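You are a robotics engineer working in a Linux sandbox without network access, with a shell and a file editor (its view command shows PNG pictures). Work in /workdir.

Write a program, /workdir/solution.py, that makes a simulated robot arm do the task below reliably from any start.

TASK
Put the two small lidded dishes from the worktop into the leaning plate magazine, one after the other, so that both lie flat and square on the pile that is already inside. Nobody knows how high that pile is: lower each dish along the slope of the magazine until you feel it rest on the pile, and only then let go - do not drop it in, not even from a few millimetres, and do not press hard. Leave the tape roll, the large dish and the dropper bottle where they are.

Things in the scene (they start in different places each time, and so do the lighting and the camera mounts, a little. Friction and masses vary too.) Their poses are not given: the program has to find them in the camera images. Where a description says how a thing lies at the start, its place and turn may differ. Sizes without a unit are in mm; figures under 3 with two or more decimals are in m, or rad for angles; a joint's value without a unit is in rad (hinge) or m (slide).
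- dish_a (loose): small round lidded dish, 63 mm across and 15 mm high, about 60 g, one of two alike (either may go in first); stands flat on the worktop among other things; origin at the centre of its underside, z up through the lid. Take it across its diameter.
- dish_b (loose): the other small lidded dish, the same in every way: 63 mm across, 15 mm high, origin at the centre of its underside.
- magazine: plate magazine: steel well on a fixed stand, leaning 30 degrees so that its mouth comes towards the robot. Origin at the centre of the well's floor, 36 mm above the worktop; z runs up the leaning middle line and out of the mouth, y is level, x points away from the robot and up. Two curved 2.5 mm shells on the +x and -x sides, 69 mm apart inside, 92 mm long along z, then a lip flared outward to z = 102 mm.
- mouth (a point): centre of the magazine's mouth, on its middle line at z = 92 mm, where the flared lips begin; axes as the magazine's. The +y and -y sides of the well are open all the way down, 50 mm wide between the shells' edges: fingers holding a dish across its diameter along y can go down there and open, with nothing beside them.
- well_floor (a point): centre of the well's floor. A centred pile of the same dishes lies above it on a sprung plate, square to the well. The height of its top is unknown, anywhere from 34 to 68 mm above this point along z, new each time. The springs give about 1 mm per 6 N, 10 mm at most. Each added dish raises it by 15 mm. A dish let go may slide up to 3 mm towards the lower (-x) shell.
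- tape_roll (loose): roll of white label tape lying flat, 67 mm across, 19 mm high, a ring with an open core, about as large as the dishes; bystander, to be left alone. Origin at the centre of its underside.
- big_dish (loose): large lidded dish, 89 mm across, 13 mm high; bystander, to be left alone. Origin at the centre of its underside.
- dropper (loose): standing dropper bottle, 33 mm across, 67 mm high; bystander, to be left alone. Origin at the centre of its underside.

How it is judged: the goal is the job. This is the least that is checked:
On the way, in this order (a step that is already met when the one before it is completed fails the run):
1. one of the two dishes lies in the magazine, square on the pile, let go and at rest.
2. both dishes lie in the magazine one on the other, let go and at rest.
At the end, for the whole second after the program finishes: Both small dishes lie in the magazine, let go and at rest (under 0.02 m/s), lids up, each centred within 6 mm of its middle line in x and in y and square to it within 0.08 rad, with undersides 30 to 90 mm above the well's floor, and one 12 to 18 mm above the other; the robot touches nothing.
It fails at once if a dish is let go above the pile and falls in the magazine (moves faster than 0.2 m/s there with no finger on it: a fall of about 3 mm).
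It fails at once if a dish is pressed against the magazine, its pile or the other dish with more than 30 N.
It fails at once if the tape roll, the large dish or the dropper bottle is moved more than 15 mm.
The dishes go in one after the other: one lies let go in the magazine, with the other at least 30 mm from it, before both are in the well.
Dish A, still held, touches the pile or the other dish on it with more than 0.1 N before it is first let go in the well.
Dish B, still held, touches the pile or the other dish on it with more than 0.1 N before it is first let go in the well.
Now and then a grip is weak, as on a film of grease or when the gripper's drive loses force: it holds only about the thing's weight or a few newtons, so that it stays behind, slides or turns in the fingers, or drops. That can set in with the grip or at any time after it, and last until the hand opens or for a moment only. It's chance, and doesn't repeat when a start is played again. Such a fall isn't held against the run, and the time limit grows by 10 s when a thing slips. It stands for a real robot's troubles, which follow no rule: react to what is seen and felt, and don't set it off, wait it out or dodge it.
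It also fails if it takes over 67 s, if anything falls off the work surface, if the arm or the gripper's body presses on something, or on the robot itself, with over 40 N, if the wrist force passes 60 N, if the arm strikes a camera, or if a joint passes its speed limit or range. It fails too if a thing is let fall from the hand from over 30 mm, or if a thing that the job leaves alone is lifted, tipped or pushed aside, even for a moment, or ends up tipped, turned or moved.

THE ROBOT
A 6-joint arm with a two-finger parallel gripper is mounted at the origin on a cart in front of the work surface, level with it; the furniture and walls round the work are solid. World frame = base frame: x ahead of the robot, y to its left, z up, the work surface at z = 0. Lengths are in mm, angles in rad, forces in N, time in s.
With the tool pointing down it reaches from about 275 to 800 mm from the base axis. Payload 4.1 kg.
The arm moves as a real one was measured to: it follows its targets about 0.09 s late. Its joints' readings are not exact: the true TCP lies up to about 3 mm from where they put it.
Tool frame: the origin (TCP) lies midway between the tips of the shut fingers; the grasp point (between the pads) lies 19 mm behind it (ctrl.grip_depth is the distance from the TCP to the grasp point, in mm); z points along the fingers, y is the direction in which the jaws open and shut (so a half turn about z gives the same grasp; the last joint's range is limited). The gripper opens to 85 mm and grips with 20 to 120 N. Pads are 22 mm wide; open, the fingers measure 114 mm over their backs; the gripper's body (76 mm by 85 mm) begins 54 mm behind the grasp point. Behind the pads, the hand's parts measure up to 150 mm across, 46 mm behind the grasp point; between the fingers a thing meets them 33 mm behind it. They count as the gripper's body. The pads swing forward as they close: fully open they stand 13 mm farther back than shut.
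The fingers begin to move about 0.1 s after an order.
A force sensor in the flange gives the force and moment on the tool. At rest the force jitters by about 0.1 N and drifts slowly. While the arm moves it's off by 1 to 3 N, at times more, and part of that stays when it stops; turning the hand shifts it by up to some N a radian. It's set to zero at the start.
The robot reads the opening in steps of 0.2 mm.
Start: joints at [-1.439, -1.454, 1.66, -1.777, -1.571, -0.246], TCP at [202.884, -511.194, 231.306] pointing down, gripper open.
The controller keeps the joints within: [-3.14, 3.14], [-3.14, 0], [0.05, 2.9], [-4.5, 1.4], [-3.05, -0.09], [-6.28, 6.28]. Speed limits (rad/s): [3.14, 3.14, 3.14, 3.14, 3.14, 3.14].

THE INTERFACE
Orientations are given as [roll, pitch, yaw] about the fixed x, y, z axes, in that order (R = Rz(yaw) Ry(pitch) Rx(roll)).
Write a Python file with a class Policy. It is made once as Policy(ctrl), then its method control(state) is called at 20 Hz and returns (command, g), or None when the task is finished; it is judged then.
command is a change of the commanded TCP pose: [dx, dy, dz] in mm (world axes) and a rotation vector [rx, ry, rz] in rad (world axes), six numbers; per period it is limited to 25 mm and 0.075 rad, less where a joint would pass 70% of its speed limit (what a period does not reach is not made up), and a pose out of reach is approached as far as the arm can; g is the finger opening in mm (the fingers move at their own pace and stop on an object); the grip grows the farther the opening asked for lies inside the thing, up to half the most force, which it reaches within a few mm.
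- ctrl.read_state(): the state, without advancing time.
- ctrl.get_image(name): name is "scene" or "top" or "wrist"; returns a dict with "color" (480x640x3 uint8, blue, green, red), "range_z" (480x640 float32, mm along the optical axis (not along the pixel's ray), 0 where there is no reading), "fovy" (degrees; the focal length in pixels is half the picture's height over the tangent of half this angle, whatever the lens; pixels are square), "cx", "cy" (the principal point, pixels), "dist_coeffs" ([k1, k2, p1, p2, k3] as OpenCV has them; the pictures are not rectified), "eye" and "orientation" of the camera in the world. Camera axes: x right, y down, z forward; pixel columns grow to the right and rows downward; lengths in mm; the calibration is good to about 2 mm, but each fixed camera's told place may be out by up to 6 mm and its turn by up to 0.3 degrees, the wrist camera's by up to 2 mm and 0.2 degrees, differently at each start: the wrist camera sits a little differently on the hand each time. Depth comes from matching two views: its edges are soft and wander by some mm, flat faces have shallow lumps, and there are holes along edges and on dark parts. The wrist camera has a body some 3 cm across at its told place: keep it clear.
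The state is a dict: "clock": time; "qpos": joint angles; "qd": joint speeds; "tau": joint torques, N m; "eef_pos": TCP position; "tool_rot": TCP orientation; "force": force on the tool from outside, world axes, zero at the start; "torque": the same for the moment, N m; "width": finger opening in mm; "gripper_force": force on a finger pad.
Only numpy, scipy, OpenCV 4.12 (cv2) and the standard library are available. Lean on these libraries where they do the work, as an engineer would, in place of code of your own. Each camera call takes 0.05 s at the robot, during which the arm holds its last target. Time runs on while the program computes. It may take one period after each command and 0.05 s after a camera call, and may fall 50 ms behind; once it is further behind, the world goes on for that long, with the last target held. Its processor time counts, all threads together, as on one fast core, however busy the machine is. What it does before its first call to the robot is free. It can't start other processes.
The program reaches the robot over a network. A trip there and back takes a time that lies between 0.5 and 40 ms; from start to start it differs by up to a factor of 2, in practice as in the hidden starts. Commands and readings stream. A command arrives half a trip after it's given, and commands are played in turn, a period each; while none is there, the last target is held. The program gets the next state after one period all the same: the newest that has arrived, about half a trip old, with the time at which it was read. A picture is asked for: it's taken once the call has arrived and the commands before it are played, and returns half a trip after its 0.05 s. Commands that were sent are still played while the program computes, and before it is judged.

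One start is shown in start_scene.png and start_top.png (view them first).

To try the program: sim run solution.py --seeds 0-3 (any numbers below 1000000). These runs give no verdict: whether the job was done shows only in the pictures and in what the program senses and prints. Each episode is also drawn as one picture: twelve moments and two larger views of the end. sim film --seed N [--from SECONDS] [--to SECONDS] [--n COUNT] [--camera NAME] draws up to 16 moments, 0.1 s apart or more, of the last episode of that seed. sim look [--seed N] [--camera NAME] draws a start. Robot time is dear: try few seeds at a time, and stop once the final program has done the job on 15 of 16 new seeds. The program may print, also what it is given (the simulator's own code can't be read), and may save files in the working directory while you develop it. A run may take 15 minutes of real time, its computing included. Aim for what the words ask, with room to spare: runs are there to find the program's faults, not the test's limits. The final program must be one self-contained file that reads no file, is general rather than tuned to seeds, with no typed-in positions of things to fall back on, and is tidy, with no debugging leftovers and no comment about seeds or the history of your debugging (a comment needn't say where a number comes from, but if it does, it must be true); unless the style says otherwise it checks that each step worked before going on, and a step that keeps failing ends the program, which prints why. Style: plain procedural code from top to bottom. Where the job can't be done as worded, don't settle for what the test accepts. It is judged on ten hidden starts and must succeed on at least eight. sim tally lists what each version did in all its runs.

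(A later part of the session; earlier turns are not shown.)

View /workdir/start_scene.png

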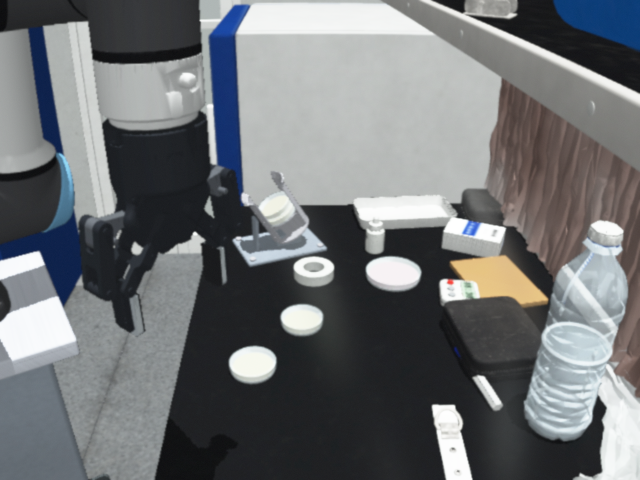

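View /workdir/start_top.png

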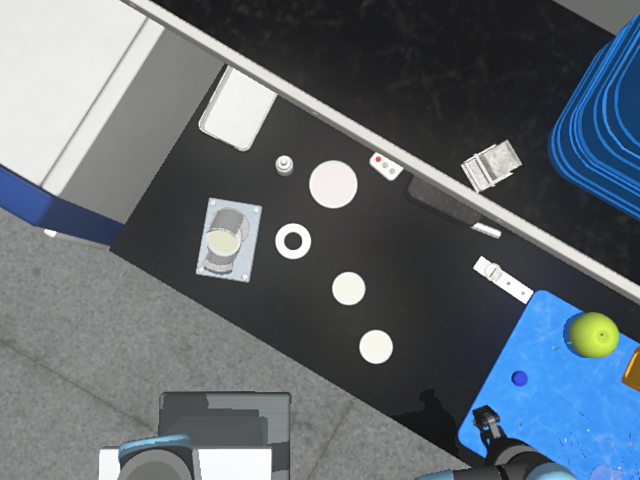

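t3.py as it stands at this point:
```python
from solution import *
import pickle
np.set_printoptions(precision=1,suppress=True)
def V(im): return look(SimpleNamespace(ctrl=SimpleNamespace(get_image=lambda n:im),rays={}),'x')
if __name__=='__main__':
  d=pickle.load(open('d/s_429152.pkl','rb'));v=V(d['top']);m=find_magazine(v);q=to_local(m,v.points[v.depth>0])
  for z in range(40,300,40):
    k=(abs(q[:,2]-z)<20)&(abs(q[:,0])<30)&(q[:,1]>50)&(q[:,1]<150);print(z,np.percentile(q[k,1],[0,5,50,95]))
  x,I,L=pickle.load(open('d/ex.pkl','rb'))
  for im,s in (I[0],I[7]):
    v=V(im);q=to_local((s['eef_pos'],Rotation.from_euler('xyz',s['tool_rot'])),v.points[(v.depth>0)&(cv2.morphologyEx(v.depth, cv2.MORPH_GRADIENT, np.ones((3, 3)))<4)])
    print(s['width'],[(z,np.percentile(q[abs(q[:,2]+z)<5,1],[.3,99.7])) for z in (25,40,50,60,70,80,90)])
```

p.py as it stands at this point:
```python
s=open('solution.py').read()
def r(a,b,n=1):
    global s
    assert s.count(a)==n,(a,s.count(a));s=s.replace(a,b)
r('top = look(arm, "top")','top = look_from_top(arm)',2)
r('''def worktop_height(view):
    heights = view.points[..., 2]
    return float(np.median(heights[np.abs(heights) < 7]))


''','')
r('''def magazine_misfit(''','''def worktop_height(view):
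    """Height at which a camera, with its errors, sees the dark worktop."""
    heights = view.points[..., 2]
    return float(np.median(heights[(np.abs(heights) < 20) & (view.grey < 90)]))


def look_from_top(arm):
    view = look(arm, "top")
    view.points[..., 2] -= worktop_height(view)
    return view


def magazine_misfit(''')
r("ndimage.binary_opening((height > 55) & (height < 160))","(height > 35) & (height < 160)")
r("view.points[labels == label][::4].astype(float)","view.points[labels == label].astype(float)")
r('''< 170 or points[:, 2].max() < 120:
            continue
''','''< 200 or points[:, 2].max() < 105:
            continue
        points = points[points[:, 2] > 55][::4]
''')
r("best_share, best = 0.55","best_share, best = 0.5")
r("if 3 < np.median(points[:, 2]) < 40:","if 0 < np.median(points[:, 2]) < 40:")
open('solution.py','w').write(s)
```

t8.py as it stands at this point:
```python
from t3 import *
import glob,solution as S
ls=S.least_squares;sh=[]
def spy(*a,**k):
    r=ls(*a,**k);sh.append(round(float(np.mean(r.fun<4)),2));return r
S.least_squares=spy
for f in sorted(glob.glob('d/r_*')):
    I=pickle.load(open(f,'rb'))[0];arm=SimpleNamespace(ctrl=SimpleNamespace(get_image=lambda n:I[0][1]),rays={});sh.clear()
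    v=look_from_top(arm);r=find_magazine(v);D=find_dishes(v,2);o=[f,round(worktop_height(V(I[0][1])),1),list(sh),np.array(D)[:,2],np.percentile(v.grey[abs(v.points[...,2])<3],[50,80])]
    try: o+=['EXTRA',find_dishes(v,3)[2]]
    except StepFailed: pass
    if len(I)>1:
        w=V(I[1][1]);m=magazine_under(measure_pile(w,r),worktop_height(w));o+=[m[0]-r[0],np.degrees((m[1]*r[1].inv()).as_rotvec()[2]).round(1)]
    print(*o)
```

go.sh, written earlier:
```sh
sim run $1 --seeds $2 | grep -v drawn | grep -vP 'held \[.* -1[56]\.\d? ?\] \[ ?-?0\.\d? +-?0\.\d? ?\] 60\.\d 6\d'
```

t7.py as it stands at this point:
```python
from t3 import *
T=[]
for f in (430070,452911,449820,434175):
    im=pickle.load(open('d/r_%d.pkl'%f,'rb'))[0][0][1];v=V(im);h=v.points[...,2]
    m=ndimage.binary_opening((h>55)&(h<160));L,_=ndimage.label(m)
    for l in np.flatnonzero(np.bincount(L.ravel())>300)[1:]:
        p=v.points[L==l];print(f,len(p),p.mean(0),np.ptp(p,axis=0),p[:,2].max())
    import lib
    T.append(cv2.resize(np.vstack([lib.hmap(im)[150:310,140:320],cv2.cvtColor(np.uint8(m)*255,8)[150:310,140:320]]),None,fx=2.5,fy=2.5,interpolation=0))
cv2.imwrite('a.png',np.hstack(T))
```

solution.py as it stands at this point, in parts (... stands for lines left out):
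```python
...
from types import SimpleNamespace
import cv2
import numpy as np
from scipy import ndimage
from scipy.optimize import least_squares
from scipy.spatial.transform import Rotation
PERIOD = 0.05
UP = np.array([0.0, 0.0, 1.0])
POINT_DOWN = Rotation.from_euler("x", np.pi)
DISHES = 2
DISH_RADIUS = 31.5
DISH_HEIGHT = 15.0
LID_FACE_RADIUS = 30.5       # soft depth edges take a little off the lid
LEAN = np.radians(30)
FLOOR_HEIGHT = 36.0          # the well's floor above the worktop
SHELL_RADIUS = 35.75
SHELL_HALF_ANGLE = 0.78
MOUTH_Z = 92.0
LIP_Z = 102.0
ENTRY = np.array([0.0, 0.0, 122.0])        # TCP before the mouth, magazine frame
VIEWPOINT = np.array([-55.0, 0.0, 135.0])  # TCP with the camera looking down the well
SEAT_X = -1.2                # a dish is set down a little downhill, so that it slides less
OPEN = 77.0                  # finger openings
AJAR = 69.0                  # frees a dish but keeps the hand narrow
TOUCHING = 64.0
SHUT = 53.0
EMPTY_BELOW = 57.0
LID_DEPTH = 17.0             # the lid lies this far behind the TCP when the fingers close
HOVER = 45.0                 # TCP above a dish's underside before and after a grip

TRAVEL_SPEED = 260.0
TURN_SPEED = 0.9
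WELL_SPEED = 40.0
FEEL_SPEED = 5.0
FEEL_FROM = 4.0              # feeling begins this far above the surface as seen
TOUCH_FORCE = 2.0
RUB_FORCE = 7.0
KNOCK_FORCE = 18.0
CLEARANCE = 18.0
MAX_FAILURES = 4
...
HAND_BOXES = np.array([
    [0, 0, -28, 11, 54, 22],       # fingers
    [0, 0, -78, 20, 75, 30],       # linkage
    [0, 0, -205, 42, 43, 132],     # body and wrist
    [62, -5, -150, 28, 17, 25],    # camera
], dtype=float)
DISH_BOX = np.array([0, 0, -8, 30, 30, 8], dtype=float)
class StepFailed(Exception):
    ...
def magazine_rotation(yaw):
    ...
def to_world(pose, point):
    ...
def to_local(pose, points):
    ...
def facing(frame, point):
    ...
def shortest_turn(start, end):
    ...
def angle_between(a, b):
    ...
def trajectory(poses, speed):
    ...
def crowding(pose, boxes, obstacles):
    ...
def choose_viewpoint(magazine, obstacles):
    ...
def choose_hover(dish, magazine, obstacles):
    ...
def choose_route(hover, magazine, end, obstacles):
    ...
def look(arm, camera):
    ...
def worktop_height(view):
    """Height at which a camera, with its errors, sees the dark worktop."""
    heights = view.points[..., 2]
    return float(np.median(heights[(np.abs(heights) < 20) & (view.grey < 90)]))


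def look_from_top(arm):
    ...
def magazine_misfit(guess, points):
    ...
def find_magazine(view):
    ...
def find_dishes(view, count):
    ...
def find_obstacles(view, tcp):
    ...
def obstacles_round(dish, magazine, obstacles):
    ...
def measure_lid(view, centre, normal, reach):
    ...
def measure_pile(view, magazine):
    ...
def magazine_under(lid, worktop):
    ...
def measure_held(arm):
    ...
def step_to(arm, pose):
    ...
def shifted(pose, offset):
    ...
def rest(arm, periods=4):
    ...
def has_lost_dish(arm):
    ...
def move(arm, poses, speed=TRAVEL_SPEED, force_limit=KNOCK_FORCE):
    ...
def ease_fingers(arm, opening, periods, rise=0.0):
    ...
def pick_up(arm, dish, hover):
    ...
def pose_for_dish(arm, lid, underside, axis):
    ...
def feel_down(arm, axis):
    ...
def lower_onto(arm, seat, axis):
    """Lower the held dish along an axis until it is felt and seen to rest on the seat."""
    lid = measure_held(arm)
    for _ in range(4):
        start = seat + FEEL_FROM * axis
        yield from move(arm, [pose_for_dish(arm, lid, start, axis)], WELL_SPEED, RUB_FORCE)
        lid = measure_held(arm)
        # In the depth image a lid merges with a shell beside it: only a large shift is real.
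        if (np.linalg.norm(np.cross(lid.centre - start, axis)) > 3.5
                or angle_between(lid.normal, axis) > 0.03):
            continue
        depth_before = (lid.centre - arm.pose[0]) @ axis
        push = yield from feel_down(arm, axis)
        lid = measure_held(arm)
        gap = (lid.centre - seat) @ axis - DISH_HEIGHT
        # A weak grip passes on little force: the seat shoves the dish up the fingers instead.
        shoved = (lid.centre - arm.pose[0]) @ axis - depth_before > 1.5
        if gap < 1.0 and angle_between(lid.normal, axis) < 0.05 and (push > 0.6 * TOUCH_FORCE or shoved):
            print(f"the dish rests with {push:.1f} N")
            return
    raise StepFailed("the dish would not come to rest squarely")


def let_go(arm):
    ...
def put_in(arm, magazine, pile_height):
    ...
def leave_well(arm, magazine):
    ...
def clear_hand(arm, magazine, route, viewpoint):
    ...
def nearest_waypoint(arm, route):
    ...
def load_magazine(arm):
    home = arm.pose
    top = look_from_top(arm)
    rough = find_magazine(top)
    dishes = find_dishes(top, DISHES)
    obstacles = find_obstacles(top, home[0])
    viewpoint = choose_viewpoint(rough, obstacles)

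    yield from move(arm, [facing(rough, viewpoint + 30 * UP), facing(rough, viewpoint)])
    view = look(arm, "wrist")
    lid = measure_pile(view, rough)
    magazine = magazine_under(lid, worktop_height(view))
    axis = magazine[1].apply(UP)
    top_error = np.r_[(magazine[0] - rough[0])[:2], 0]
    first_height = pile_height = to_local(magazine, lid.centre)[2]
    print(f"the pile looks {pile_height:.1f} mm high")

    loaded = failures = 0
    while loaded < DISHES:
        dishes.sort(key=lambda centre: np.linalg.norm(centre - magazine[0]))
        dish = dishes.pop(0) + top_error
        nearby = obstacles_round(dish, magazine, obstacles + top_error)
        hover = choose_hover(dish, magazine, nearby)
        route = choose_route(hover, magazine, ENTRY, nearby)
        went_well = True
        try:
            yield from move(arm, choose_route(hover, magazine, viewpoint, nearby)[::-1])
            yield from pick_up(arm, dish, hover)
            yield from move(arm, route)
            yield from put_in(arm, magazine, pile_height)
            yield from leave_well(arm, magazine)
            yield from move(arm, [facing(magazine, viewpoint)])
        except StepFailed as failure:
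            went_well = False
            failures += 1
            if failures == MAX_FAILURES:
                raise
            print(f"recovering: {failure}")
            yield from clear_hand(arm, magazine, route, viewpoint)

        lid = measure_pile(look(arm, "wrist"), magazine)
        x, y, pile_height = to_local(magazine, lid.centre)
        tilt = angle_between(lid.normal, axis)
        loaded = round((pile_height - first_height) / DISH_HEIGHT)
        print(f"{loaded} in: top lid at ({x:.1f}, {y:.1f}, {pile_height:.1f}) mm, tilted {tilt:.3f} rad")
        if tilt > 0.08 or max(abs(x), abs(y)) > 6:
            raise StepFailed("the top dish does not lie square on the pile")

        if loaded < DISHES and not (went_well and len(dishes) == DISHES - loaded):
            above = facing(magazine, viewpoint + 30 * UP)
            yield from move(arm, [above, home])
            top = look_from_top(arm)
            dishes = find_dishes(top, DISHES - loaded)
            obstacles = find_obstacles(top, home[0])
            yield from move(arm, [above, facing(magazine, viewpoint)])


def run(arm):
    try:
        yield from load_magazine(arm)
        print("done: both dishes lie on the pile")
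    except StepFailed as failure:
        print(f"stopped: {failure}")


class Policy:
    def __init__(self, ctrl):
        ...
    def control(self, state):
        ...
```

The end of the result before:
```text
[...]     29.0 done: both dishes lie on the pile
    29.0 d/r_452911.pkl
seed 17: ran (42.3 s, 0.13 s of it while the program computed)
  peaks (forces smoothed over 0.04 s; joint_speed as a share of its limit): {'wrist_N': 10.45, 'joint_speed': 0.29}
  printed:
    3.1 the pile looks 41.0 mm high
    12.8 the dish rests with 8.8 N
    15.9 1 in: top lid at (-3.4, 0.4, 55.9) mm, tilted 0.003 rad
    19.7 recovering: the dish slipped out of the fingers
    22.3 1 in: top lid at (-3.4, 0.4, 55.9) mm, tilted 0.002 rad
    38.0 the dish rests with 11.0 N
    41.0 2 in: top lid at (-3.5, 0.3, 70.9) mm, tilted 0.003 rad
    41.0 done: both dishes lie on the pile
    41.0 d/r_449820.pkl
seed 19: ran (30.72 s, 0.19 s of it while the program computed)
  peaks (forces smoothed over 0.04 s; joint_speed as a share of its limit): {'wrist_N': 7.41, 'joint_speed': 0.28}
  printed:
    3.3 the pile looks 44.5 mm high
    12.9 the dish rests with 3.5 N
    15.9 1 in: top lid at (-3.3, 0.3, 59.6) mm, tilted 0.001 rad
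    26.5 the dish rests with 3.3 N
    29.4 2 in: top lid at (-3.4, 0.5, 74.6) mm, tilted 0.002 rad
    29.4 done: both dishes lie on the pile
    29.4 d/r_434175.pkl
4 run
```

```bash
cd /workdir; cat > t9.py <<'E'
from t3 import *
np.set_printoptions(precision=2,suppress=True,linewidth=170)
for f,W in (('449820',[(12.1,13.6),(19.0,19.9),(37.4,38.1)]),('452911',[(12.3,12.9)])):
  I,L=pickle.load(open('d/r_%s.pkl'%f,'rb'));w=V(I[1][1]);m=magazine_under(measure_pile(w,find_magazine(V(I[0][1]))),worktop_height(w))
  for a,b in W:
    print()
    for l in L:
      if a<l['clock']<b: print(round(l['clock'],2),to_local(m,l['cmd'])[2].round(2),to_local(m,l['eef_pos']),m[1].inv().apply(l['force']),m[1].inv().apply(l['torque']),round(l['width'],1),round(l['gripper_force']))
    for n,im,s in I:
      if a<s['clock']<b and n=='wrist':
        pose=(s['eef_pos'],Rotation.from_euler('xyz',s['tool_rot']));print('lid',to_local(m,measure_held(SimpleNamespace(ctrl=SimpleNamespace(get_image=lambda n:im),rays={},pose=pose)).centre))
E
python3 t9.py
```

```bash
cd /workdir; ls -t pics | head -5; cp pics/$(ls -t pics | grep '_17.png' | head -1) a.png
```

View /workdir/a.png

```text

12.11 41.67 [-1.47 -0.38 42.29] [ 0.18 -1.28 -0.5 ] [0.03 0.91 0.02] 60.4 65
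12.16 41.42 [-1.47 -0.38 42.03] [ 0.22 -0.8  -0.42] [0.04 0.91 0.03] 60.4 65
12.21 41.17 [-1.45 -0.37 41.79] [ 0.41 -1.48 -0.74] [0.05 0.92 0.03] 60.4 65
12.26 40.92 [-1.48 -0.38 41.53] [-0.03 -0.85 -0.11] [0.04 0.93 0.03] 60.4 65
12.31 40.67 [-1.45 -0.38 41.29] [ 0.35 -0.84 -0.32] [0.04 0.92 0.01] 60.4 65
12.36 40.42 [-1.46 -0.38 41.04] [-0.13 -1.16 -0.34] [0.01 0.91 0.02] 60.4 65
12.41 40.17 [-1.48 -0.38 40.79] [-0.12 -1.09 -0.1 ] [0.03 0.88 0.02] 60.4 65
12.46 39.92 [-1.45 -0.38 40.54] [-0.33 -0.85 -0.27] [0.04 0.89 0.  ] 60.4 65
12.51 39.67 [-1.47 -0.38 40.28] [-0.51 -0.8  -0.48] [0.05 0.88 0.  ] 60.4 65
12.56 39.42 [-1.48 -0.37 40.03] [-0.65 -0.66 -0.2 ] [ 0.04  0.87 -0.  ] 60.4 65
12.61 39.42 [-1.47 -0.35 39.78] [-1.08 -1.15  3.02] [0.09 1.05 0.01] 60.4 65
12.66 39.42 [-1.34 -0.3  39.67] [-1.45 -1.52  7.59] [0.08 1.18 0.02] 60.4 65
12.71 39.42 [-1.24 -0.26 39.65] [-1.43 -1.76  7.97] [0.06 1.2  0.01] 60.4 66
12.76 39.42 [-1.21 -0.25 39.65] [-1.79 -1.71  8.  ] [0.05 1.22 0.01] 60.4 66
12.81 39.42 [-1.2  -0.27 39.65] [-1.47 -1.66  7.81] [0.02 1.2  0.02] 60.4 65
12.91 39.42 [-1.2  -0.27 39.65] [-1.5  -1.69  7.62] [-0.01  1.2   0.01] 60.4 65
12.96 39.42 [-1.19 -0.27 39.66] [-1.42 -1.93  7.66] [-0.03  1.16  0.  ] 60.4 65
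13.01 39.42 [-1.2  -0.28 39.64] [-1.71 -1.86  7.56] [-0.03  1.19  0.01] 60.4 65
13.06 39.42 [-1.19 -0.26 39.66] [-1.62 -1.98  7.53] [-0.02  1.17  0.01] 60.4 65
13.11 39.42 [-1.21 -0.26 39.65] [-1.71 -2.    7.48] [-0.02  1.19  0.01] 60.4 65
13.16 39.42 [-1.19 -0.28 39.66] [-1.52 -1.88  7.58] [-0.04  1.19  0.02] 60.4 65
13.21 39.42 [-1.18 -0.26 39.66] [-1.79 -1.96  7.45] [-0.02  1.19  0.02] 60.4 65
13.26 39.42 [-1.21 -0.28 39.65] [-1.51 -1.89  7.52] [-0.04  1.19  0.01] 60.4 65
13.31 39.42 [-1.2  -0.28 39.65] [-1.84 -1.97  7.64] [-0.04  1.2  -0.01] 60.4 65
13.36 39.42 [-1.31 -0.3  39.54] [-0.32 -1.16  1.23] [ 0.16  0.82 -0.01] 61.0 42
13.41 39.42 [-1.41 -0.36 39.45] [-0.54 -1.45 -0.7 ] [0.03 0.89 0.01] 62.1 18
13.46 39.42 [-1.45 -0.38 39.41] [-0.54 -1.29 -0.06] [ 0.05  0.87 -0.01] 62.9 0
13.51 39.42 [-1.42 -0.38 39.41] [-0.14 -1.21  0.18] [0.05 0.81 0.01] 63.9 0
13.56 39.42 [-1.41 -0.38 39.42] [ 0.02 -1.17  0.19] [0.05 0.8  0.01] 64.9 0
lid [-3.93  0.12 55.57]

19.02 -43.1 [  -2.12 -280.88  -43.44] [-0.49 -0.35  1.4 ] [-0.04 -0.04 -0.04] 67.5 0
19.07 -42.93 [  -2.08 -280.88  -43.35] [-0.79 -0.26  1.57] [-0.04 -0.03 -0.03] 64.3 0
19.12 -42.76 [  -1.85 -280.91  -43.16] [-0.22 -0.19  2.29] [ 0.03 -0.   -0.06] 62.1 16
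19.17 -42.58 [  -1.47 -280.95  -42.87] [ 0.95 -0.76  3.7 ] [ 0.04  0.02 -0.07] 60.7 57
19.22 -42.58 [  -1.42 -280.97  -42.73] [ 0.25 -0.7   1.93] [-0.01 -0.13 -0.07] 60.4 64
19.27 -42.58 [  -1.53 -280.92  -42.63] [-0.95 -0.57  1.15] [-0.02 -0.08 -0.04] 60.4 65
19.32 -42.58 [  -1.57 -280.91  -42.6 ] [-0.84 -0.65  1.23] [-0.03 -0.07 -0.04] 60.4 65
19.37 -42.21 [  -1.61 -280.89  -42.59] [-0.83 -0.67  1.2 ] [-0.02 -0.1  -0.04] 60.4 65
19.42 -40.72 [  -1.62 -280.9   -42.56] [-1.25 -0.61  0.79] [-0.03 -0.03 -0.02] 62.4 11
19.47 -37.73 [  -1.59 -280.94  -42.29] [-1.5 -0.8  0.1] [-0.   -0.05 -0.05] 62.7 3
19.52 -33.63 [  -1.19 -281.05  -41.28] [-1.19 -0.49 -0.21] [ 0.01 -0.04 -0.06] 62.7 3
19.57 -29.15 [  -0.21 -281.29  -39.11] [-0.58 -0.95 -0.41] [ 0.06 -0.03 -0.04] 62.7 2
19.62 -24.68 [   1.47 -281.7   -35.76] [-0.51 -0.26  0.11] [ 0.03 -0.01 -0.04] 62.7 1
19.67 -20.2 [   3.51 -282.23  -31.67] [-0.35  0.01  0.57] [-0.02 -0.01 -0.01] 58.1 0
19.72 -20.2 [   5.7  -282.8   -27.28] [-0.5  -0.36  0.16] [ 0.01 -0.02 -0.03] 53.2 0
19.77 -20.2 [   7.87 -283.35  -23.12] [-0.21 -0.82  1.36] [ 0.02 -0.01 -0.04] 53.0 0
19.82 -20.2 [   9.17 -283.66  -20.96] [-0.4  -0.88  0.88] [ 0.03 -0.04 -0.04] 53.0 0
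19.87 -20.2 [   9.38 -283.72  -20.31] [-0.95 -1.1  -0.4 ] [ 0.05 -0.04 -0.02] 53.0 0

37.44 55.99 [-1.4  -0.4  56.61] [-0.22 -0.33 -0.31] [0.01 0.88 0.  ] 60.4 65
37.49 55.74 [-1.41 -0.38 56.34] [-0.19 -0.42 -0.21] [0.02 0.9  0.  ] 60.4 65
37.54 55.49 [-1.42 -0.41 56.1 ] [ 0.11 -0.27 -0.09] [ 0.02  0.91 -0.  ] 60.4 65
37.59 55.24 [-1.42 -0.4  55.85] [-0.08 -0.44 -0.36] [0.03 0.89 0.  ] 60.4 65
37.64 54.99 [-1.42 -0.42 55.59] [-0.41 -0.64 -0.44] [0.02 0.9  0.01] 60.4 65
37.69 54.74 [-1.44 -0.41 55.34] [-0.32 -0.73 -0.2 ] [0.01 0.9  0.01] 60.4 65
37.74 54.49 [-1.41 -0.4  55.1 ] [ 0.14 -0.5  -0.03] [0.01 0.88 0.01] 60.4 65
37.79 54.24 [-1.41 -0.42 54.84] [-0.29 -0.64 -0.16] [0.01 0.9  0.01] 60.4 65
37.84 54.24 [-1.35 -0.34 54.67] [-1.11 -0.86  5.53] [0.11 1.17 0.03] 60.4 65
37.89 54.24 [-1.21 -0.29 54.56] [-1.62 -1.25 10.09] [-0.05  1.39  0.03] 60.4 66
37.94 54.24 [-1.13 -0.27 54.54] [-2.03 -1.53 10.94] [-0.08  1.42  0.01] 60.4 66
37.99 54.24 [-1.11 -0.25 54.53] [-1.95 -1.51 11.06] [-0.1   1.42  0.02] 60.4 66
38.04 54.24 [-1.09 -0.27 54.54] [-1.76 -1.62 10.81] [-0.11  1.4   0.  ] 60.4 66
lid [-3.47  0.09 70.55]

12.33 35.46 [-1.41  0.92 36.07] [-1.19 -0.33 -1.11] [-0.    0.88  0.  ] 60.4 65
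12.38 35.21 [-1.38  0.94 35.84] [-1.06 -0.28 -0.98] [ 0.01  0.87 -0.  ] 60.4 65
12.43 34.96 [-1.41  0.94 35.57] [-1.23 -0.18 -0.65] [ 0.01  0.9  -0.01] 60.4 65
12.48 34.71 [-1.4   0.92 35.32] [-1.23 -0.08 -0.75] [0.01 0.88 0.02] 60.4 65
12.53 34.46 [-1.42  0.94 35.07] [-1.36 -0.31 -1.08] [0.01 0.89 0.01] 60.4 65
12.58 34.21 [-1.39  0.93 34.83] [-1.68 -0.13  0.72] [0.05 1.   0.01] 60.4 65
12.63 34.21 [-1.35  0.97 34.63] [-1.9  -0.77  2.41] [-0.04  1.06 -0.  ] 60.4 65
12.68 34.21 [-1.32  0.97 34.44] [-1.94 -1.05  3.26] [-0.08  1.14  0.02] 60.4 65
12.73 34.21 [-1.32  0.97 34.34] [-2.2  -0.85  3.53] [-0.1   1.15  0.01] 60.4 65
12.78 34.21 [-1.3   0.96 34.33] [-2.08 -0.86  3.83] [-0.12  1.16 -0.  ] 60.4 65
12.83 34.21 [-1.3   0.96 34.3 ] [-2.14 -1.22  3.46] [-0.13  1.14  0.01] 60.4 65
lid [-3.81 -0.13 50.03]
```

```text
film_31_19.png
film_31_17.png
film_31_13.png
film_31_11.png
film_27_18.png
```

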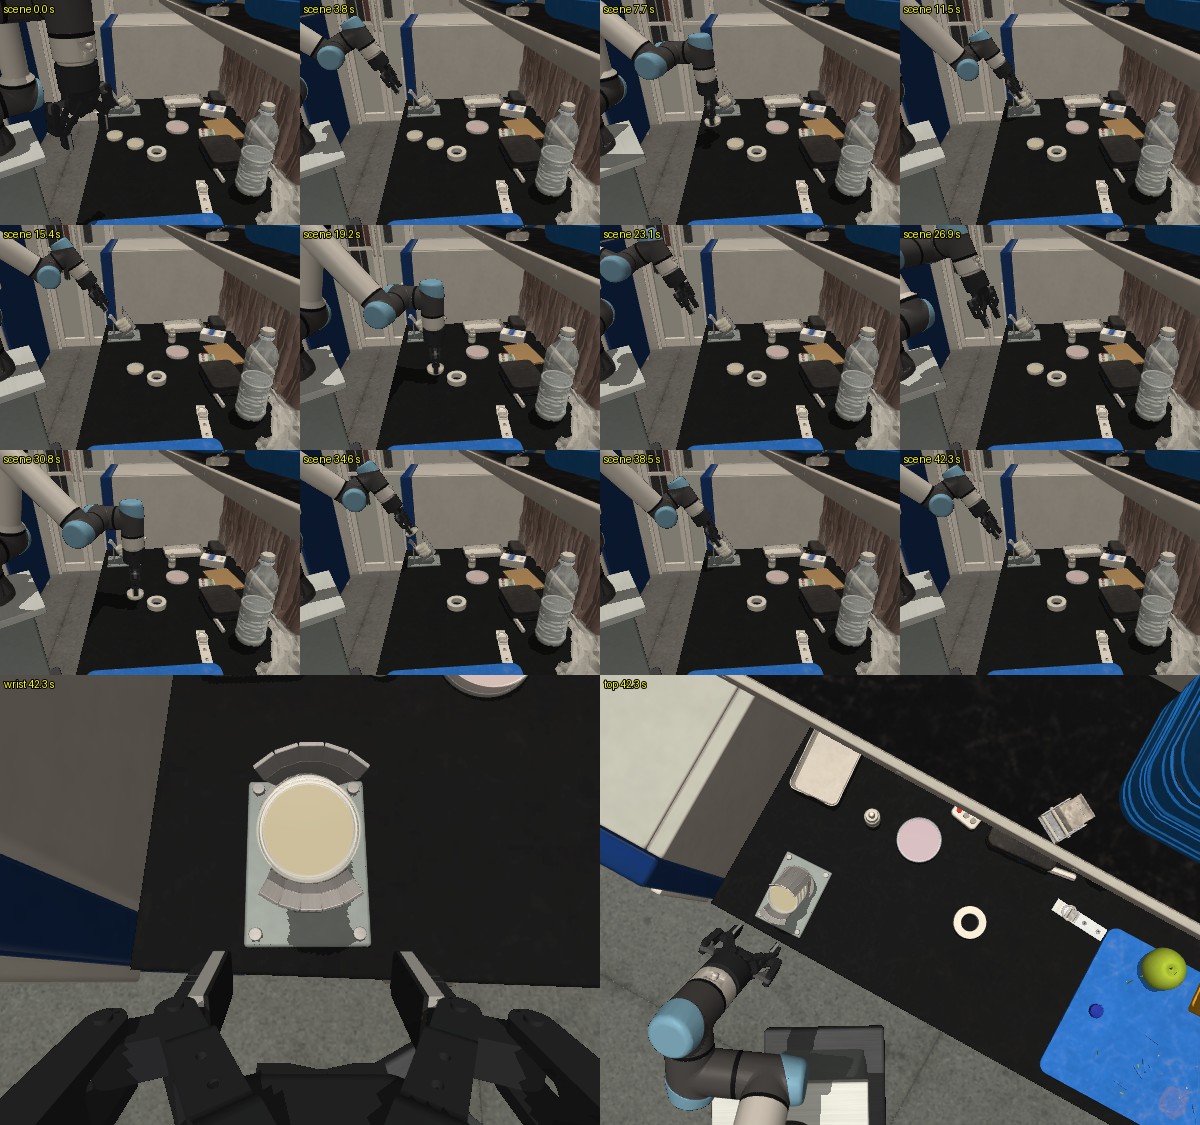

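```bash
cd /workdir; sed -i 's/^FEEL_SPEED = 5.0/FEEL_SPEED = 3.5/; s/if gap < 1.0 and/if gap < 0.6 and/' solution.py
cat > inj.py <<'E'

_pi=put_in;_mu=magazine_under;_S={'n':0,'done':False}
def magazine_under(*a):
    _S['m']=_mu(*a);return _S['m']
def put_in(*a):
    if MODE=='back' and not _S['done']:
        _S['done']=True;raise StepFailed('injected')
    yield from _pi(*a)
_P2=Policy
class Policy(_P2):
    def control(s,st):
        r=super().control(st)
        if r and s.arm.opening==SHUT and not _S['done']:
            q=to_local(_S['m'],s.arm.pose[0])
            if (MODE=='carry' and s.arm.pose[0][2]>85) or (MODE=='well' and np.hypot(*q[:2])<5 and q[2]<90) or (MODE=='mouth' and np.hypot(*q[:2])<5 and q[2]<118):
                _S['done']=True;_S['n']=4
        if _S['n']: _S['n']-=1;return r[0],66.
        return r
E
i=1; for m in back carry well mouth; do (cat solution.py tail.py; echo "MODE='$m'"; cat inj.py) > inj_$m.py; echo == $m; bash go.sh inj_$m.py $i; i=$((i+1)); done
```

```text
== back
seed 1: ran (47.68 s, 0.23 s of it while the program computed)
  peaks (forces smoothed over 0.04 s; joint_speed as a share of its limit): {'wrist_N': 6.18, 'joint_speed': 0.39}
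  printed:
    2.8 the pile looks 44.5 mm high
    8.2 recovering: injected
    12.9 the dish rests with 6.1 N
    15.8 0 in: top lid at (-0.1, -0.3, 44.6) mm, tilted 0.002 rad
    30.6 the dish rests with 3.7 N
    33.6 1 in: top lid at (-3.4, 0.1, 59.6) mm, tilted 0.002 rad
    37.8   held [  0.4  -1.5 -16.5] [-0.2  0. ] 61.7 28
    39.6   held [  0.3  -1.6 -16.4] [-0.1 -0. ] 61.7 28
    40.2   held [  0.3  -1.6 -16.4] [-0.1  0. ] 61.7 28
    41.7   held [ -2.   -1.6 -16.4] [-0.1  0. ] 61.7 28
    43.4   held [ -2.3  -1.6 -16.7] [-0.2 -0.1] 61.7 28
    43.4 the dish rests with 2.7 N
    46.2 2 in: top lid at (-3.6, 0.0, 74.7) mm, tilted 0.002 rad
    46.2 done: both dishes lie on the pile
    46.2 d/r_452543.pkl
1 run
== carry
seed 2: ran (44.07 s, 0.26 s of it while the program computed)
  peaks (forces smoothed over 0.04 s; joint_speed as a share of its limit): {'wrist_N': 8.39, 'joint_speed': 0.27}
  printed:
    3.3 the pile looks 53.9 mm high
    8.1 recovering: the dish slipped out of the fingers
    9.6 0 in: top lid at (-0.0, 0.2, 54.0) mm, tilted 0.001 rad
    26.9 the dish rests with 3.1 N
    29.8 1 in: top lid at (-3.3, 0.6, 69.0) mm, tilted 0.002 rad
    39.9 the dish rests with 3.0 N
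    42.6 2 in: top lid at (-3.7, 0.5, 83.9) mm, tilted 0.002 rad
    42.6 done: both dishes lie on the pile
    42.6 d/r_438815.pkl
1 run
== well
seed 3: ran (34.43 s, 0.13 s of it while the program computed)
  peaks (forces smoothed over 0.04 s; joint_speed as a share of its limit): {'wrist_N': 5.95, 'joint_speed': 0.25}
  printed:
    3.1 the pile looks 37.0 mm high
    10.9 recovering: the dish slipped out of the fingers
    13.1 1 in: top lid at (-3.7, 0.2, 51.9) mm, tilted 0.003 rad
    30.2 the dish rests with 4.1 N
    33.1 2 in: top lid at (-3.8, 0.6, 66.9) mm, tilted 0.002 rad
    33.1 done: both dishes lie on the pile
    33.1 d/r_454065.pkl
1 run
== mouth
seed 4: ran (51.98 s, 0.2 s of it while the program computed)
  peaks (forces smoothed over 0.04 s; joint_speed as a share of its limit): {'wrist_N': 6.7, 'joint_speed': 0.3}
  printed:
    3.2 the pile looks 54.7 mm high
    10.0 recovering: no lid can be seen between the fingers
    11.8 1 in: top lid at (-4.6, -0.9, 70.0) mm, tilted 0.003 rad
    23.0   held [  0.4  -0.  -10.1] [-0.2  0. ] 60.0 65
    23.0 recovering: the dish slid in the fingers as it was lifted
    23.9   held [  0.3  -0.  -10. ] [-0.2  0. ] 60.0 65
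    25.3   held [  0.1   0.  -10. ] [-0.1  0. ] 60.0 65
    26.9   held [  0.3   0.  -10.4] [-0.3  0.1] 60.0 65
    26.9 the dish rests with 4.3 N
    30.8 1 in: top lid at (-1.2, -0.4, 70.0) mm, tilted 0.002 rad
    47.9 the dish rests with 3.2 N
    50.6 2 in: top lid at (-3.5, 0.6, 84.9) mm, tilted 0.003 rad
    50.6 done: both dishes lie on the pile
    50.6 d/r_454733.pkl
1 run
```

```bash
cd /workdir; python3 -c "
from t3 import *
T=[]
for f in (438815,454733):
  I=pickle.load(open('d/r_%d.pkl'%f,'rb'))[0];t=[]
  for n,im,s in I:
    if n=='wrist' and s['width']>64 or 9.5<s['clock']<10.2:
      c=im['color'][60:380,190:470].copy();cv2.putText(c,'%.1f'%s['clock'],(5,20),0,.6,(0,0,255));t.append(c)
  T.append(np.hstack((t+[0*t[0]]*8)[:8]))
cv2.imwrite('a.png',np.vstack(T))"
```

View /workdir/a.png

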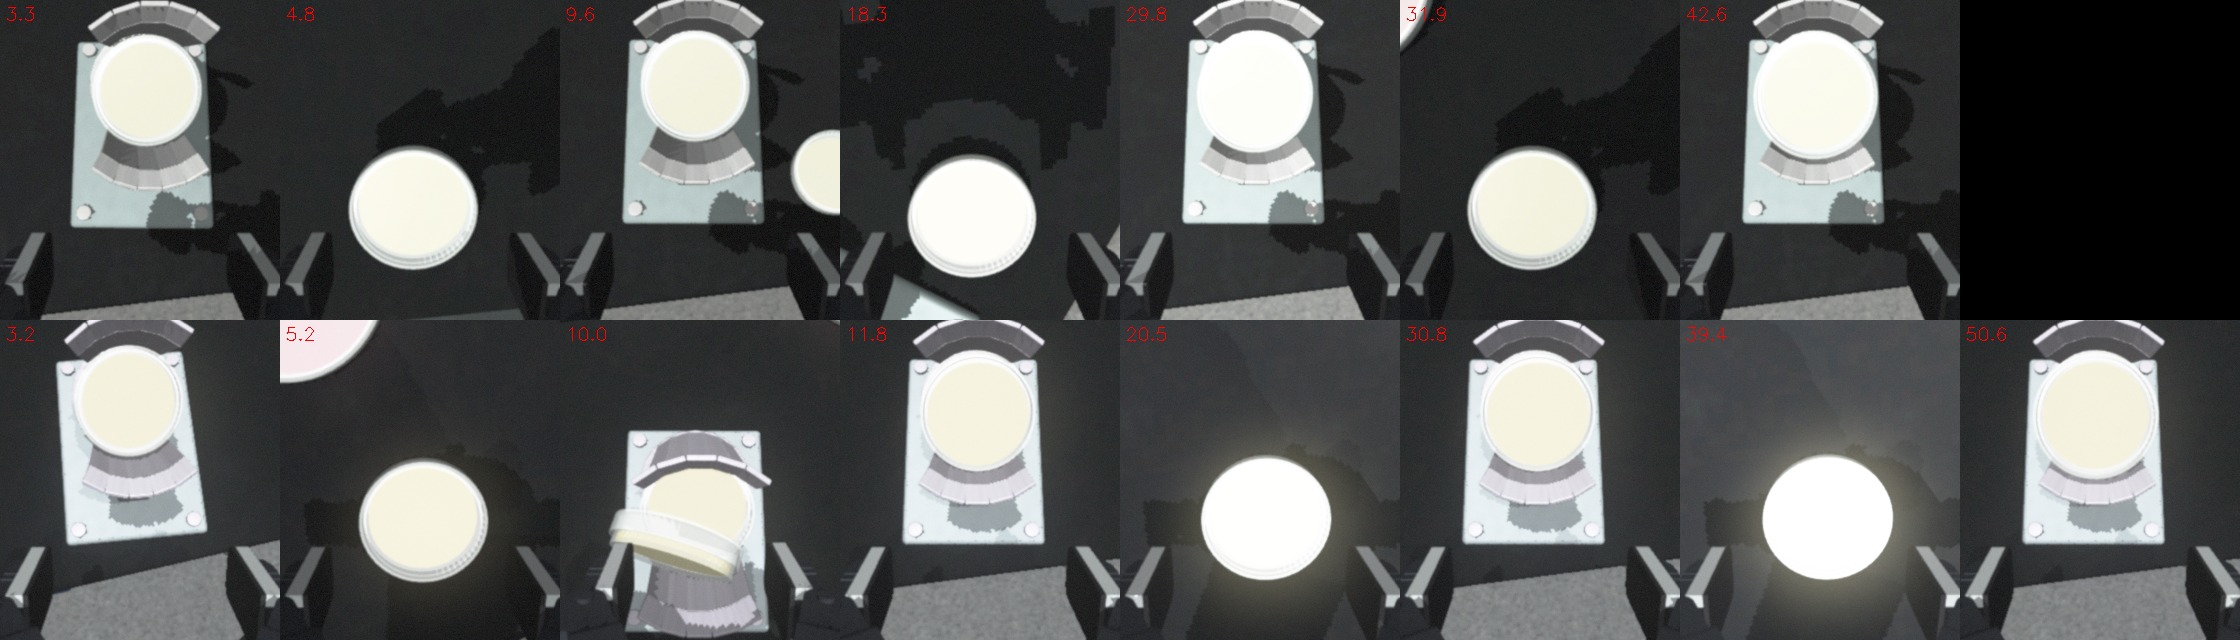

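```bash
cd /workdir; cat > p.py <<'E'
s=open('solution.py').read()
def r(a,b,n=1):
    global s
    assert s.count(a)==n,(a,s.count(a));s=s.replace(a,b)
r('''    return float(np.median(heights[(np.abs(heights) < 20) & (view.grey < 90)]))
''','''    low = np.abs(heights) < 20
    return float(np.median(heights[low & (view.grey <= np.median(view.grey[low]))]))
''')
r('''        loaded = round((pile_height - first_height) / DISH_HEIGHT)
''','''        before, loaded = loaded, round((pile_height - first_height) / DISH_HEIGHT)
''')
r('''on the pile")

        if loaded < DISHES and not (went_well and len(dishes) == DISHES - loaded):
''','''on the pile")
        if went_well and loaded != before + 1:
            raise StepFailed("the pile did not grow by the dish that was put on it")
        if not went_well and loaded > before:
            print("this dish may have fallen in: which side is up has not been checked")

        if loaded < DISHES and not went_well:
''')
open('solution.py','w').write(s)
E
python3 p.py; python3 t8.py | cut -c1-150 | head -4; sim run solution.py --seeds 100-115 | grep -v -e drawn -e printed: | sed 's/(forces smoothed.*limit)//'
```

```text
d/r_423663.pkl -3.9 [0.33, 0.27, 0.21, 0.67, 0.81, 0.81] [13.1 13.6] [38. 40.] [-3.7 -3.4  1.5] 3.5
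d/r_426607.pkl 1.6 [0.81, 0.81, 0.81] [15.4 15.5] [41. 43.] [2.5 3.2 1.4] -3.8
d/r_426753.pkl 0.8 [0.78, 0.78, 0.78] [13.9 14.5] [41. 43.] [-6.8 -4.5  1.9] 0.3
d/r_428024.pkl 1.4 [0.81, 0.81, 0.81] [14.5 14.1] [44. 46.] [1.  1.3 0.8] 1.9
seed 100: ran (28.82 s, 0.14 s of it while the program computed)
  peaks : {'wrist_N': 7.59, 'joint_speed': 0.23}
    the pile looks 66.7 mm high
    the dish rests with 3.2 N
    1 in: top lid at (-3.5, 0.6, 81.8) mm, tilted 0.000 rad
    the dish rests with 2.6 N
    2 in: top lid at (-3.3, 0.5, 96.7) mm, tilted 0.002 rad
    done: both dishes lie on the pile
seed 101: ran (31.46 s, 0.3 s of it while the program computed)
  peaks : {'wrist_N': 6.01, 'joint_speed': 0.29}
    the pile looks 43.5 mm high
    the dish rests with 3.3 N
    1 in: top lid at (-3.3, 0.6, 58.6) mm, tilted 0.002 rad
    the dish rests with 3.5 N
    2 in: top lid at (-3.5, 0.5, 73.5) mm, tilted 0.003 rad
    done: both dishes lie on the pile
seed 102: ran (29.44 s, 0.21 s of it while the program computed)
  peaks : {'wrist_N': 6.22, 'joint_speed': 0.25}
    the pile looks 57.0 mm high
    the dish rests with 3.3 N
    1 in: top lid at (-3.4, 0.3, 72.0) mm, tilted 0.002 rad
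    the dish rests with 3.1 N
    2 in: top lid at (-3.9, 0.3, 87.0) mm, tilted 0.002 rad
    done: both dishes lie on the pile
seed 103: ran (27.62 s, 0.16 s of it while the program computed)
  peaks : {'wrist_N': 6.69, 'joint_speed': 0.35}
    the pile looks 63.1 mm high
    the dish rests with 3.2 N
    1 in: top lid at (-3.5, 0.1, 78.1) mm, tilted 0.001 rad
    the dish rests with 3.2 N
    2 in: top lid at (-3.7, 0.1, 93.1) mm, tilted 0.002 rad
    done: both dishes lie on the pile
seed 104: ran (29.54 s, 0.05 s of it while the program computed)
  peaks : {'wrist_N': 9.15, 'joint_speed': 0.26}
    the pile looks 46.7 mm high
    the dish rests with 3.0 N
    1 in: top lid at (-3.5, 0.4, 61.7) mm, tilted 0.003 rad
    the dish rests with 3.5 N
    2 in: top lid at (-3.6, 0.6, 76.8) mm, tilted 0.003 rad
    done: both dishes lie on the pile
seed 105: ran (29.38 s, 0.15 s of it while the program computed)
  peaks : {'wrist_N': 7.91, 'joint_speed': 0.34}
    the pile looks 47.4 mm high
    the dish rests with 2.9 N
    1 in: top lid at (-3.4, 0.3, 62.5) mm, tilted 0.004 rad
    the dish rests with 3.2 N
    2 in: top lid at (-3.7, 0.4, 77.5) mm, tilted 0.003 rad
    done: both dishes lie on the pile
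seed 106: ran (27.11 s, 0.16 s of it while the program computed)
  peaks : {'wrist_N': 8.96, 'joint_speed': 0.38}
    the pile looks 66.9 mm high
    the dish rests with 3.4 N
    1 in: top lid at (-3.4, 0.7, 81.9) mm, tilted 0.003 rad
    the dish rests with 2.9 N
    2 in: top lid at (-3.4, 0.6, 96.9) mm, tilted 0.002 rad
    done: both dishes lie on the pile
seed 107: ran (28.75 s, 0.16 s of it while the program computed)
  peaks : {'wrist_N': 8.33, 'joint_speed': 0.31}
    the pile looks 50.5 mm high
    the dish rests with 3.6 N
    1 in: top lid at (-3.5, 0.6, 65.5) mm, tilted 0.003 rad
    the dish rests with 2.7 N
    2 in: top lid at (-3.9, 0.6, 80.5) mm, tilted 0.004 rad
    done: both dishes lie on the pile
seed 108: ran (33.12 s, 0.11 s of it while the program computed)
  peaks : {'wrist_N': 6.48, 'joint_speed': 0.28}
    the pile looks 41.8 mm high
    the dish rests with 3.3 N
    1 in: top lid at (-3.3, 0.6, 56.7) mm, tilted 0.003 rad
    the dish rests with 2.3 N
    2 in: top lid at (-3.7, 0.5, 71.7) mm, tilted 0.002 rad
    done: both dishes lie on the pile
seed 109: ran (28.67 s, 0.06 s of it while the program computed)
  peaks : {'wrist_N': 9.18, 'joint_speed': 0.36}
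    the pile looks 54.1 mm high
    the dish rests with 2.8 N
    1 in: top lid at (-3.2, 0.2, 69.1) mm, tilted 0.002 rad
    the dish rests with 3.4 N
    2 in: top lid at (-3.5, 0.1, 84.0) mm, tilted 0.003 rad
    done: both dishes lie on the pile
seed 110: ran (31.62 s, 0.12 s of it while the program computed)
  peaks : {'wrist_N': 7.6, 'joint_speed': 0.28}
    the pile looks 42.0 mm high
    the dish rests with 3.7 N
    1 in: top lid at (-3.3, 0.5, 56.9) mm, tilted 0.004 rad
    the dish rests with 4.0 N
    2 in: top lid at (-3.7, 0.6, 71.9) mm, tilted 0.002 rad
    done: both dishes lie on the pile
seed 111: ran (29.58 s, 0.17 s of it while the program computed)
  peaks : {'wrist_N': 8.66, 'joint_speed': 0.3}
    the pile looks 59.9 mm high
    the dish rests with 4.1 N
    1 in: top lid at (-3.3, 0.4, 74.9) mm, tilted 0.005 rad
    the dish rests with 3.1 N
    2 in: top lid at (-3.4, 0.4, 89.9) mm, tilted 0.004 rad
    done: both dishes lie on the pile
seed 112: ran (31.07 s, 0.12 s of it while the program computed)
  peaks : {'wrist_N': 9.51, 'joint_speed': 0.27}
    the pile looks 36.4 mm high
    the dish rests with 2.8 N
    1 in: top lid at (-3.3, 0.6, 51.4) mm, tilted 0.003 rad
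    the dish rests with 3.6 N
    2 in: top lid at (-3.3, 0.8, 66.4) mm, tilted 0.003 rad
    done: both dishes lie on the pile
seed 113: ran (31.14 s, 0.15 s of it while the program computed)
  peaks : {'wrist_N': 9.63, 'joint_speed': 0.36}
    the pile looks 48.9 mm high
    the dish rests with 4.2 N
    1 in: top lid at (-3.6, 0.5, 63.9) mm, tilted 0.003 rad
    the dish rests with 2.7 N
    2 in: top lid at (-3.6, 0.4, 78.8) mm, tilted 0.002 rad
    done: both dishes lie on the pile
seed 114: ran (27.55 s, 0.11 s of it while the program computed)
  peaks : {'wrist_N': 8.79, 'joint_speed': 0.33}
    the pile looks 54.7 mm high
    the dish rests with 7.6 N
    1 in: top lid at (-3.5, 0.3, 69.7) mm, tilted 0.004 rad
    the dish rests with 2.9 N
    2 in: top lid at (-3.6, 0.3, 84.7) mm, tilted 0.003 rad
    done: both dishes lie on the pile
seed 115: ran (31.54 s, 0.09 s of it while the program computed)
  peaks : {'wrist_N': 8.22, 'joint_speed': 0.28}
    the pile looks 33.4 mm high
    the dish rests with 3.1 N
    1 in: top lid at (-3.1, 0.4, 48.4) mm, tilted 0.004 rad
    the dish rests with 3.3 N
    2 in: top lid at (-3.4, 0.3, 63.4) mm, tilted 0.003 rad
    done: both dishes lie on the pile
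16 run
```

```bash
cd /workdir; for i in $(seq 100 115); do sim film --seed $i --n 2 --camera top; done | grep -o '/workdir.*png' > fl.txt; python3 -c "
import cv2,numpy as np
I=[cv2.imread(f.strip()) for f in open('fl.txt')];print(len(I),I[0].shape)
T=[]
for i in I:
  w=i.shape[1]//2;a,b=[cv2.cvtColor(cv2.resize(x,(640,480)),6)[90:420,120:500] for x in (i[:,:w],i[:,w:2*w])]
  T.append(np.dstack([b,b,a]))
cv2.imwrite('a.png',np.vstack([np.hstack(T[k:k+4]) for k in range(0,16,4)]))"; sim tally; grep -nE 'pickle|seed|open\(' solution.py; sed -n '/^def clear_hand/,$p' solution.py
```

View /workdir/a.png

```text
16 (450, 1200, 3)
version 1, dump.py: 6 runs, on seeds 0-5; peak wrist force 0 N, highest fall 0 mm, largest shift of a thing to be left alone 0 mm
version 2, ex.py: 1 runs, on seeds 0; peak wrist force 16 N, highest fall 0 mm, largest shift of a thing to be left alone 0 mm
version 3, dbg.py: 3 runs, on seeds 0-2; peak wrist force 9 N, highest fall 0 mm, largest shift of a thing to be left alone 0 mm
version 4, dbg.py: 5 runs, on seeds 3-7; peak wrist force 8 N, highest fall 0 mm, largest shift of a thing to be left alone 0 mm
version 5, dbg.py: 12 runs, on seeds 8-19; peak wrist force 10 N, highest fall 0 mm, largest shift of a thing to be left alone 0 mm
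version 6, dbg.py: 4 runs, on seeds 11,13,17,19; peak wrist force 11 N, highest fall 0 mm, largest shift of a thing to be left alone 0 mm
version 7, inj_back.py: 1 runs, on seeds 1; peak wrist force 6 N, highest fall 0 mm, largest shift of a thing to be left alone 0 mm
version 8, inj_carry.py: 1 runs, on seeds 2; peak wrist force 8 N, highest fall 55 mm, largest shift of a thing to be left alone 0 mm
version 9, inj_well.py: 1 runs, on seeds 3; peak wrist force 6 N, highest fall 19 mm, largest shift of a thing to be left alone 0 mm
version 10, inj_mouth.py: 1 runs, on seeds 4; peak wrist force 7 N, highest fall 13 mm, largest shift of a thing to be left alone 0 mm
version 11, solution.py as it stands: 16 runs, on seeds 100-115; peak wrist force 10 N, highest fall 0 mm, largest shift of a thing to be left alone 0 mm
def clear_hand(arm, magazine, route, viewpoint):
    """After a failed step, put back any dish still held and go to the viewpoint."""
    yield from rest(arm)
    try:
        if arm.opening == SHUT and not has_lost_dish(arm):
            yield from leave_well(arm, magazine)
            yield from move(arm, route[nearest_waypoint(arm, route)::-1])
            seat = np.r_[route[0][0][:2], worktop_height(look(arm, "wrist"))]
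            yield from lower_onto(arm, seat, UP)
            yield from let_go(arm)
    except StepFailed:
        if not has_lost_dish(arm):
            raise
    yield from ease_fingers(arm, AJAR, 5)
    yield from leave_well(arm, magazine)
    yield from move(arm, route[nearest_waypoint(arm, route):] + [facing(magazine, viewpoint)])


def nearest_waypoint(arm, route):
    return np.argmin([np.linalg.norm(pos - arm.pose[0]) for pos, _ in route])


# ---------------------------------------------------------------- the job

def load_magazine(arm):
    home = arm.pose
    top = look_from_top(arm)
    rough = find_magazine(top)
    dishes = find_dishes(top, DISHES)
    obstacles = find_obstacles(top, home[0])
    viewpoint = choose_viewpoint(rough, obstacles)

    yield from move(arm, [facing(rough, viewpoint + 30 * UP), facing(rough, viewpoint)])
    view = look(arm, "wrist")
    lid = measure_pile(view, rough)
    magazine = magazine_under(lid, worktop_height(view))
    axis = magazine[1].apply(UP)
    top_error = np.r_[(magazine[0] - rough[0])[:2], 0]
    first_height = pile_height = to_local(magazine, lid.centre)[2]
    print(f"the pile looks {pile_height:.1f} mm high")

    loaded = failures = 0
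    while loaded < DISHES:
        dishes.sort(key=lambda centre: np.linalg.norm(centre - magazine[0]))
        dish = dishes.pop(0) + top_error
        nearby = obstacles_round(dish, magazine, obstacles + top_error)
        hover = choose_hover(dish, magazine, nearby)
        route = choose_route(hover, magazine, ENTRY, nearby)
        went_well = True
        try:
            yield from move(arm, choose_route(hover, magazine, viewpoint, nearby)[::-1])
            yield from pick_up(arm, dish, hover)
            yield from move(arm, route)
            yield from put_in(arm, magazine, pile_height)
            yield from leave_well(arm, magazine)
            yield from move(arm, [facing(magazine, viewpoint)])
        except StepFailed as failure:
            went_well = False
            failures += 1
            if failures == MAX_FAILURES:
                raise
            print(f"recovering: {failure}")
            yield from clear_hand(arm, magazine, route, viewpoint)

        lid = measure_pile(look(arm, "wrist"), magazine)
        x, y, pile_height = to_local(magazine, lid.centre)
        tilt = angle_between(lid.normal, axis)
        before, loaded = loaded, round((pile_height - first_height) / DISH_HEIGHT)
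        print(f"{loaded} in: top lid at ({x:.1f}, {y:.1f}, {pile_height:.1f}) mm, tilted {tilt:.3f} rad")
        if tilt > 0.08 or max(abs(x), abs(y)) > 6:
            raise StepFailed("the top dish does not lie square on the pile")
        if went_well and loaded != before + 1:
            raise StepFailed("the pile did not grow by the dish that was put on it")
        if not went_well and loaded > before:
            print("this dish may have fallen in: which side is up has not been checked")

        if loaded < DISHES and not went_well:
            above = facing(magazine, viewpoint + 30 * UP)
            yield from move(arm, [above, home])
            top = look_from_top(arm)
            dishes = find_dishes(top, DISHES - loaded)
            obstacles = find_obstacles(top, home[0])
            yield from move(arm, [above, facing(magazine, viewpoint)])


def run(arm):
    try:
        yield from load_magazine(arm)
        print("done: both dishes lie on the pile")
    except StepFailed as failure:
        print(f"stopped: {failure}")


class Policy:
    def __init__(self, ctrl):
        cv2.setNumThreads(1)
        state = ctrl.read_state()
        pose = np.array(state["eef_pos"]), Rotation.from_euler("xyz", state["tool_rot"])
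        self.arm = SimpleNamespace(ctrl=ctrl, state=state, pose=pose, opening=AJAR, rays={})
        self.commands = run(self.arm)

    def control(self, state):
        self.arm.state = state
        return next(self.commands, None)
```

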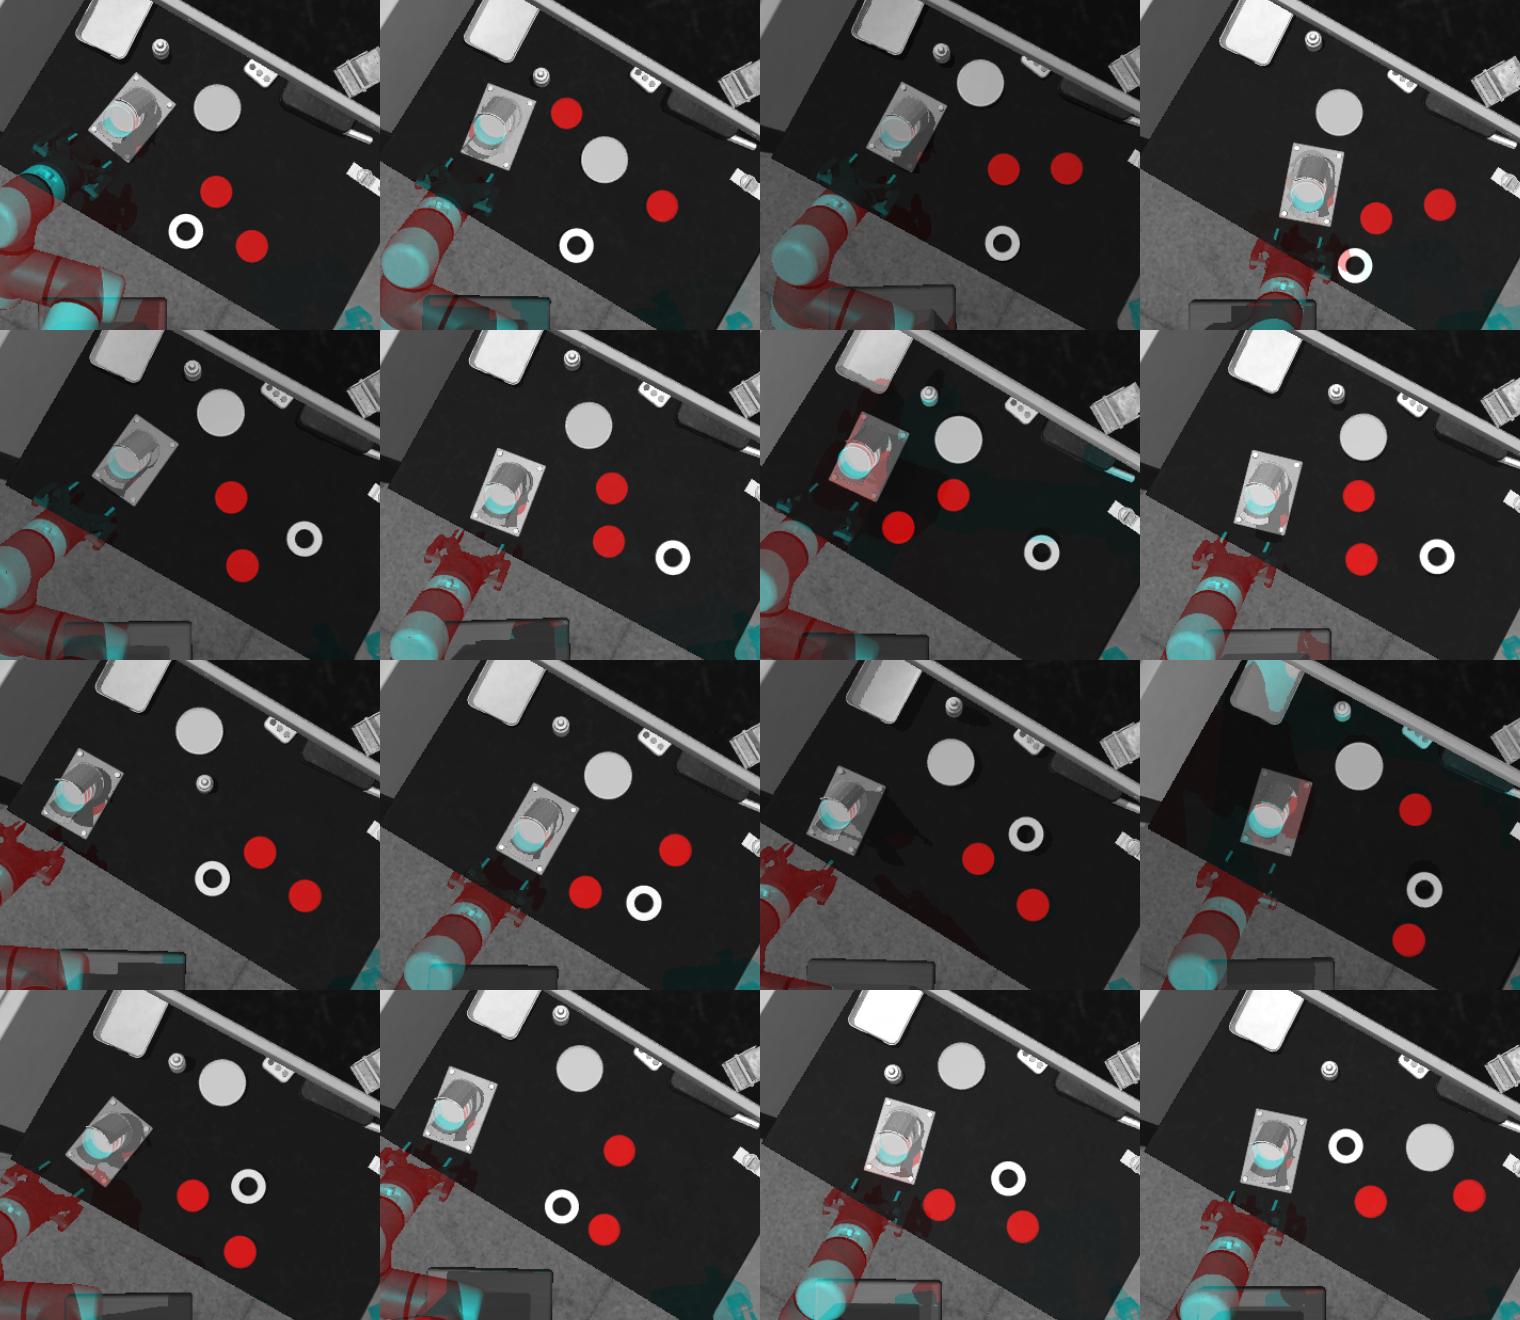

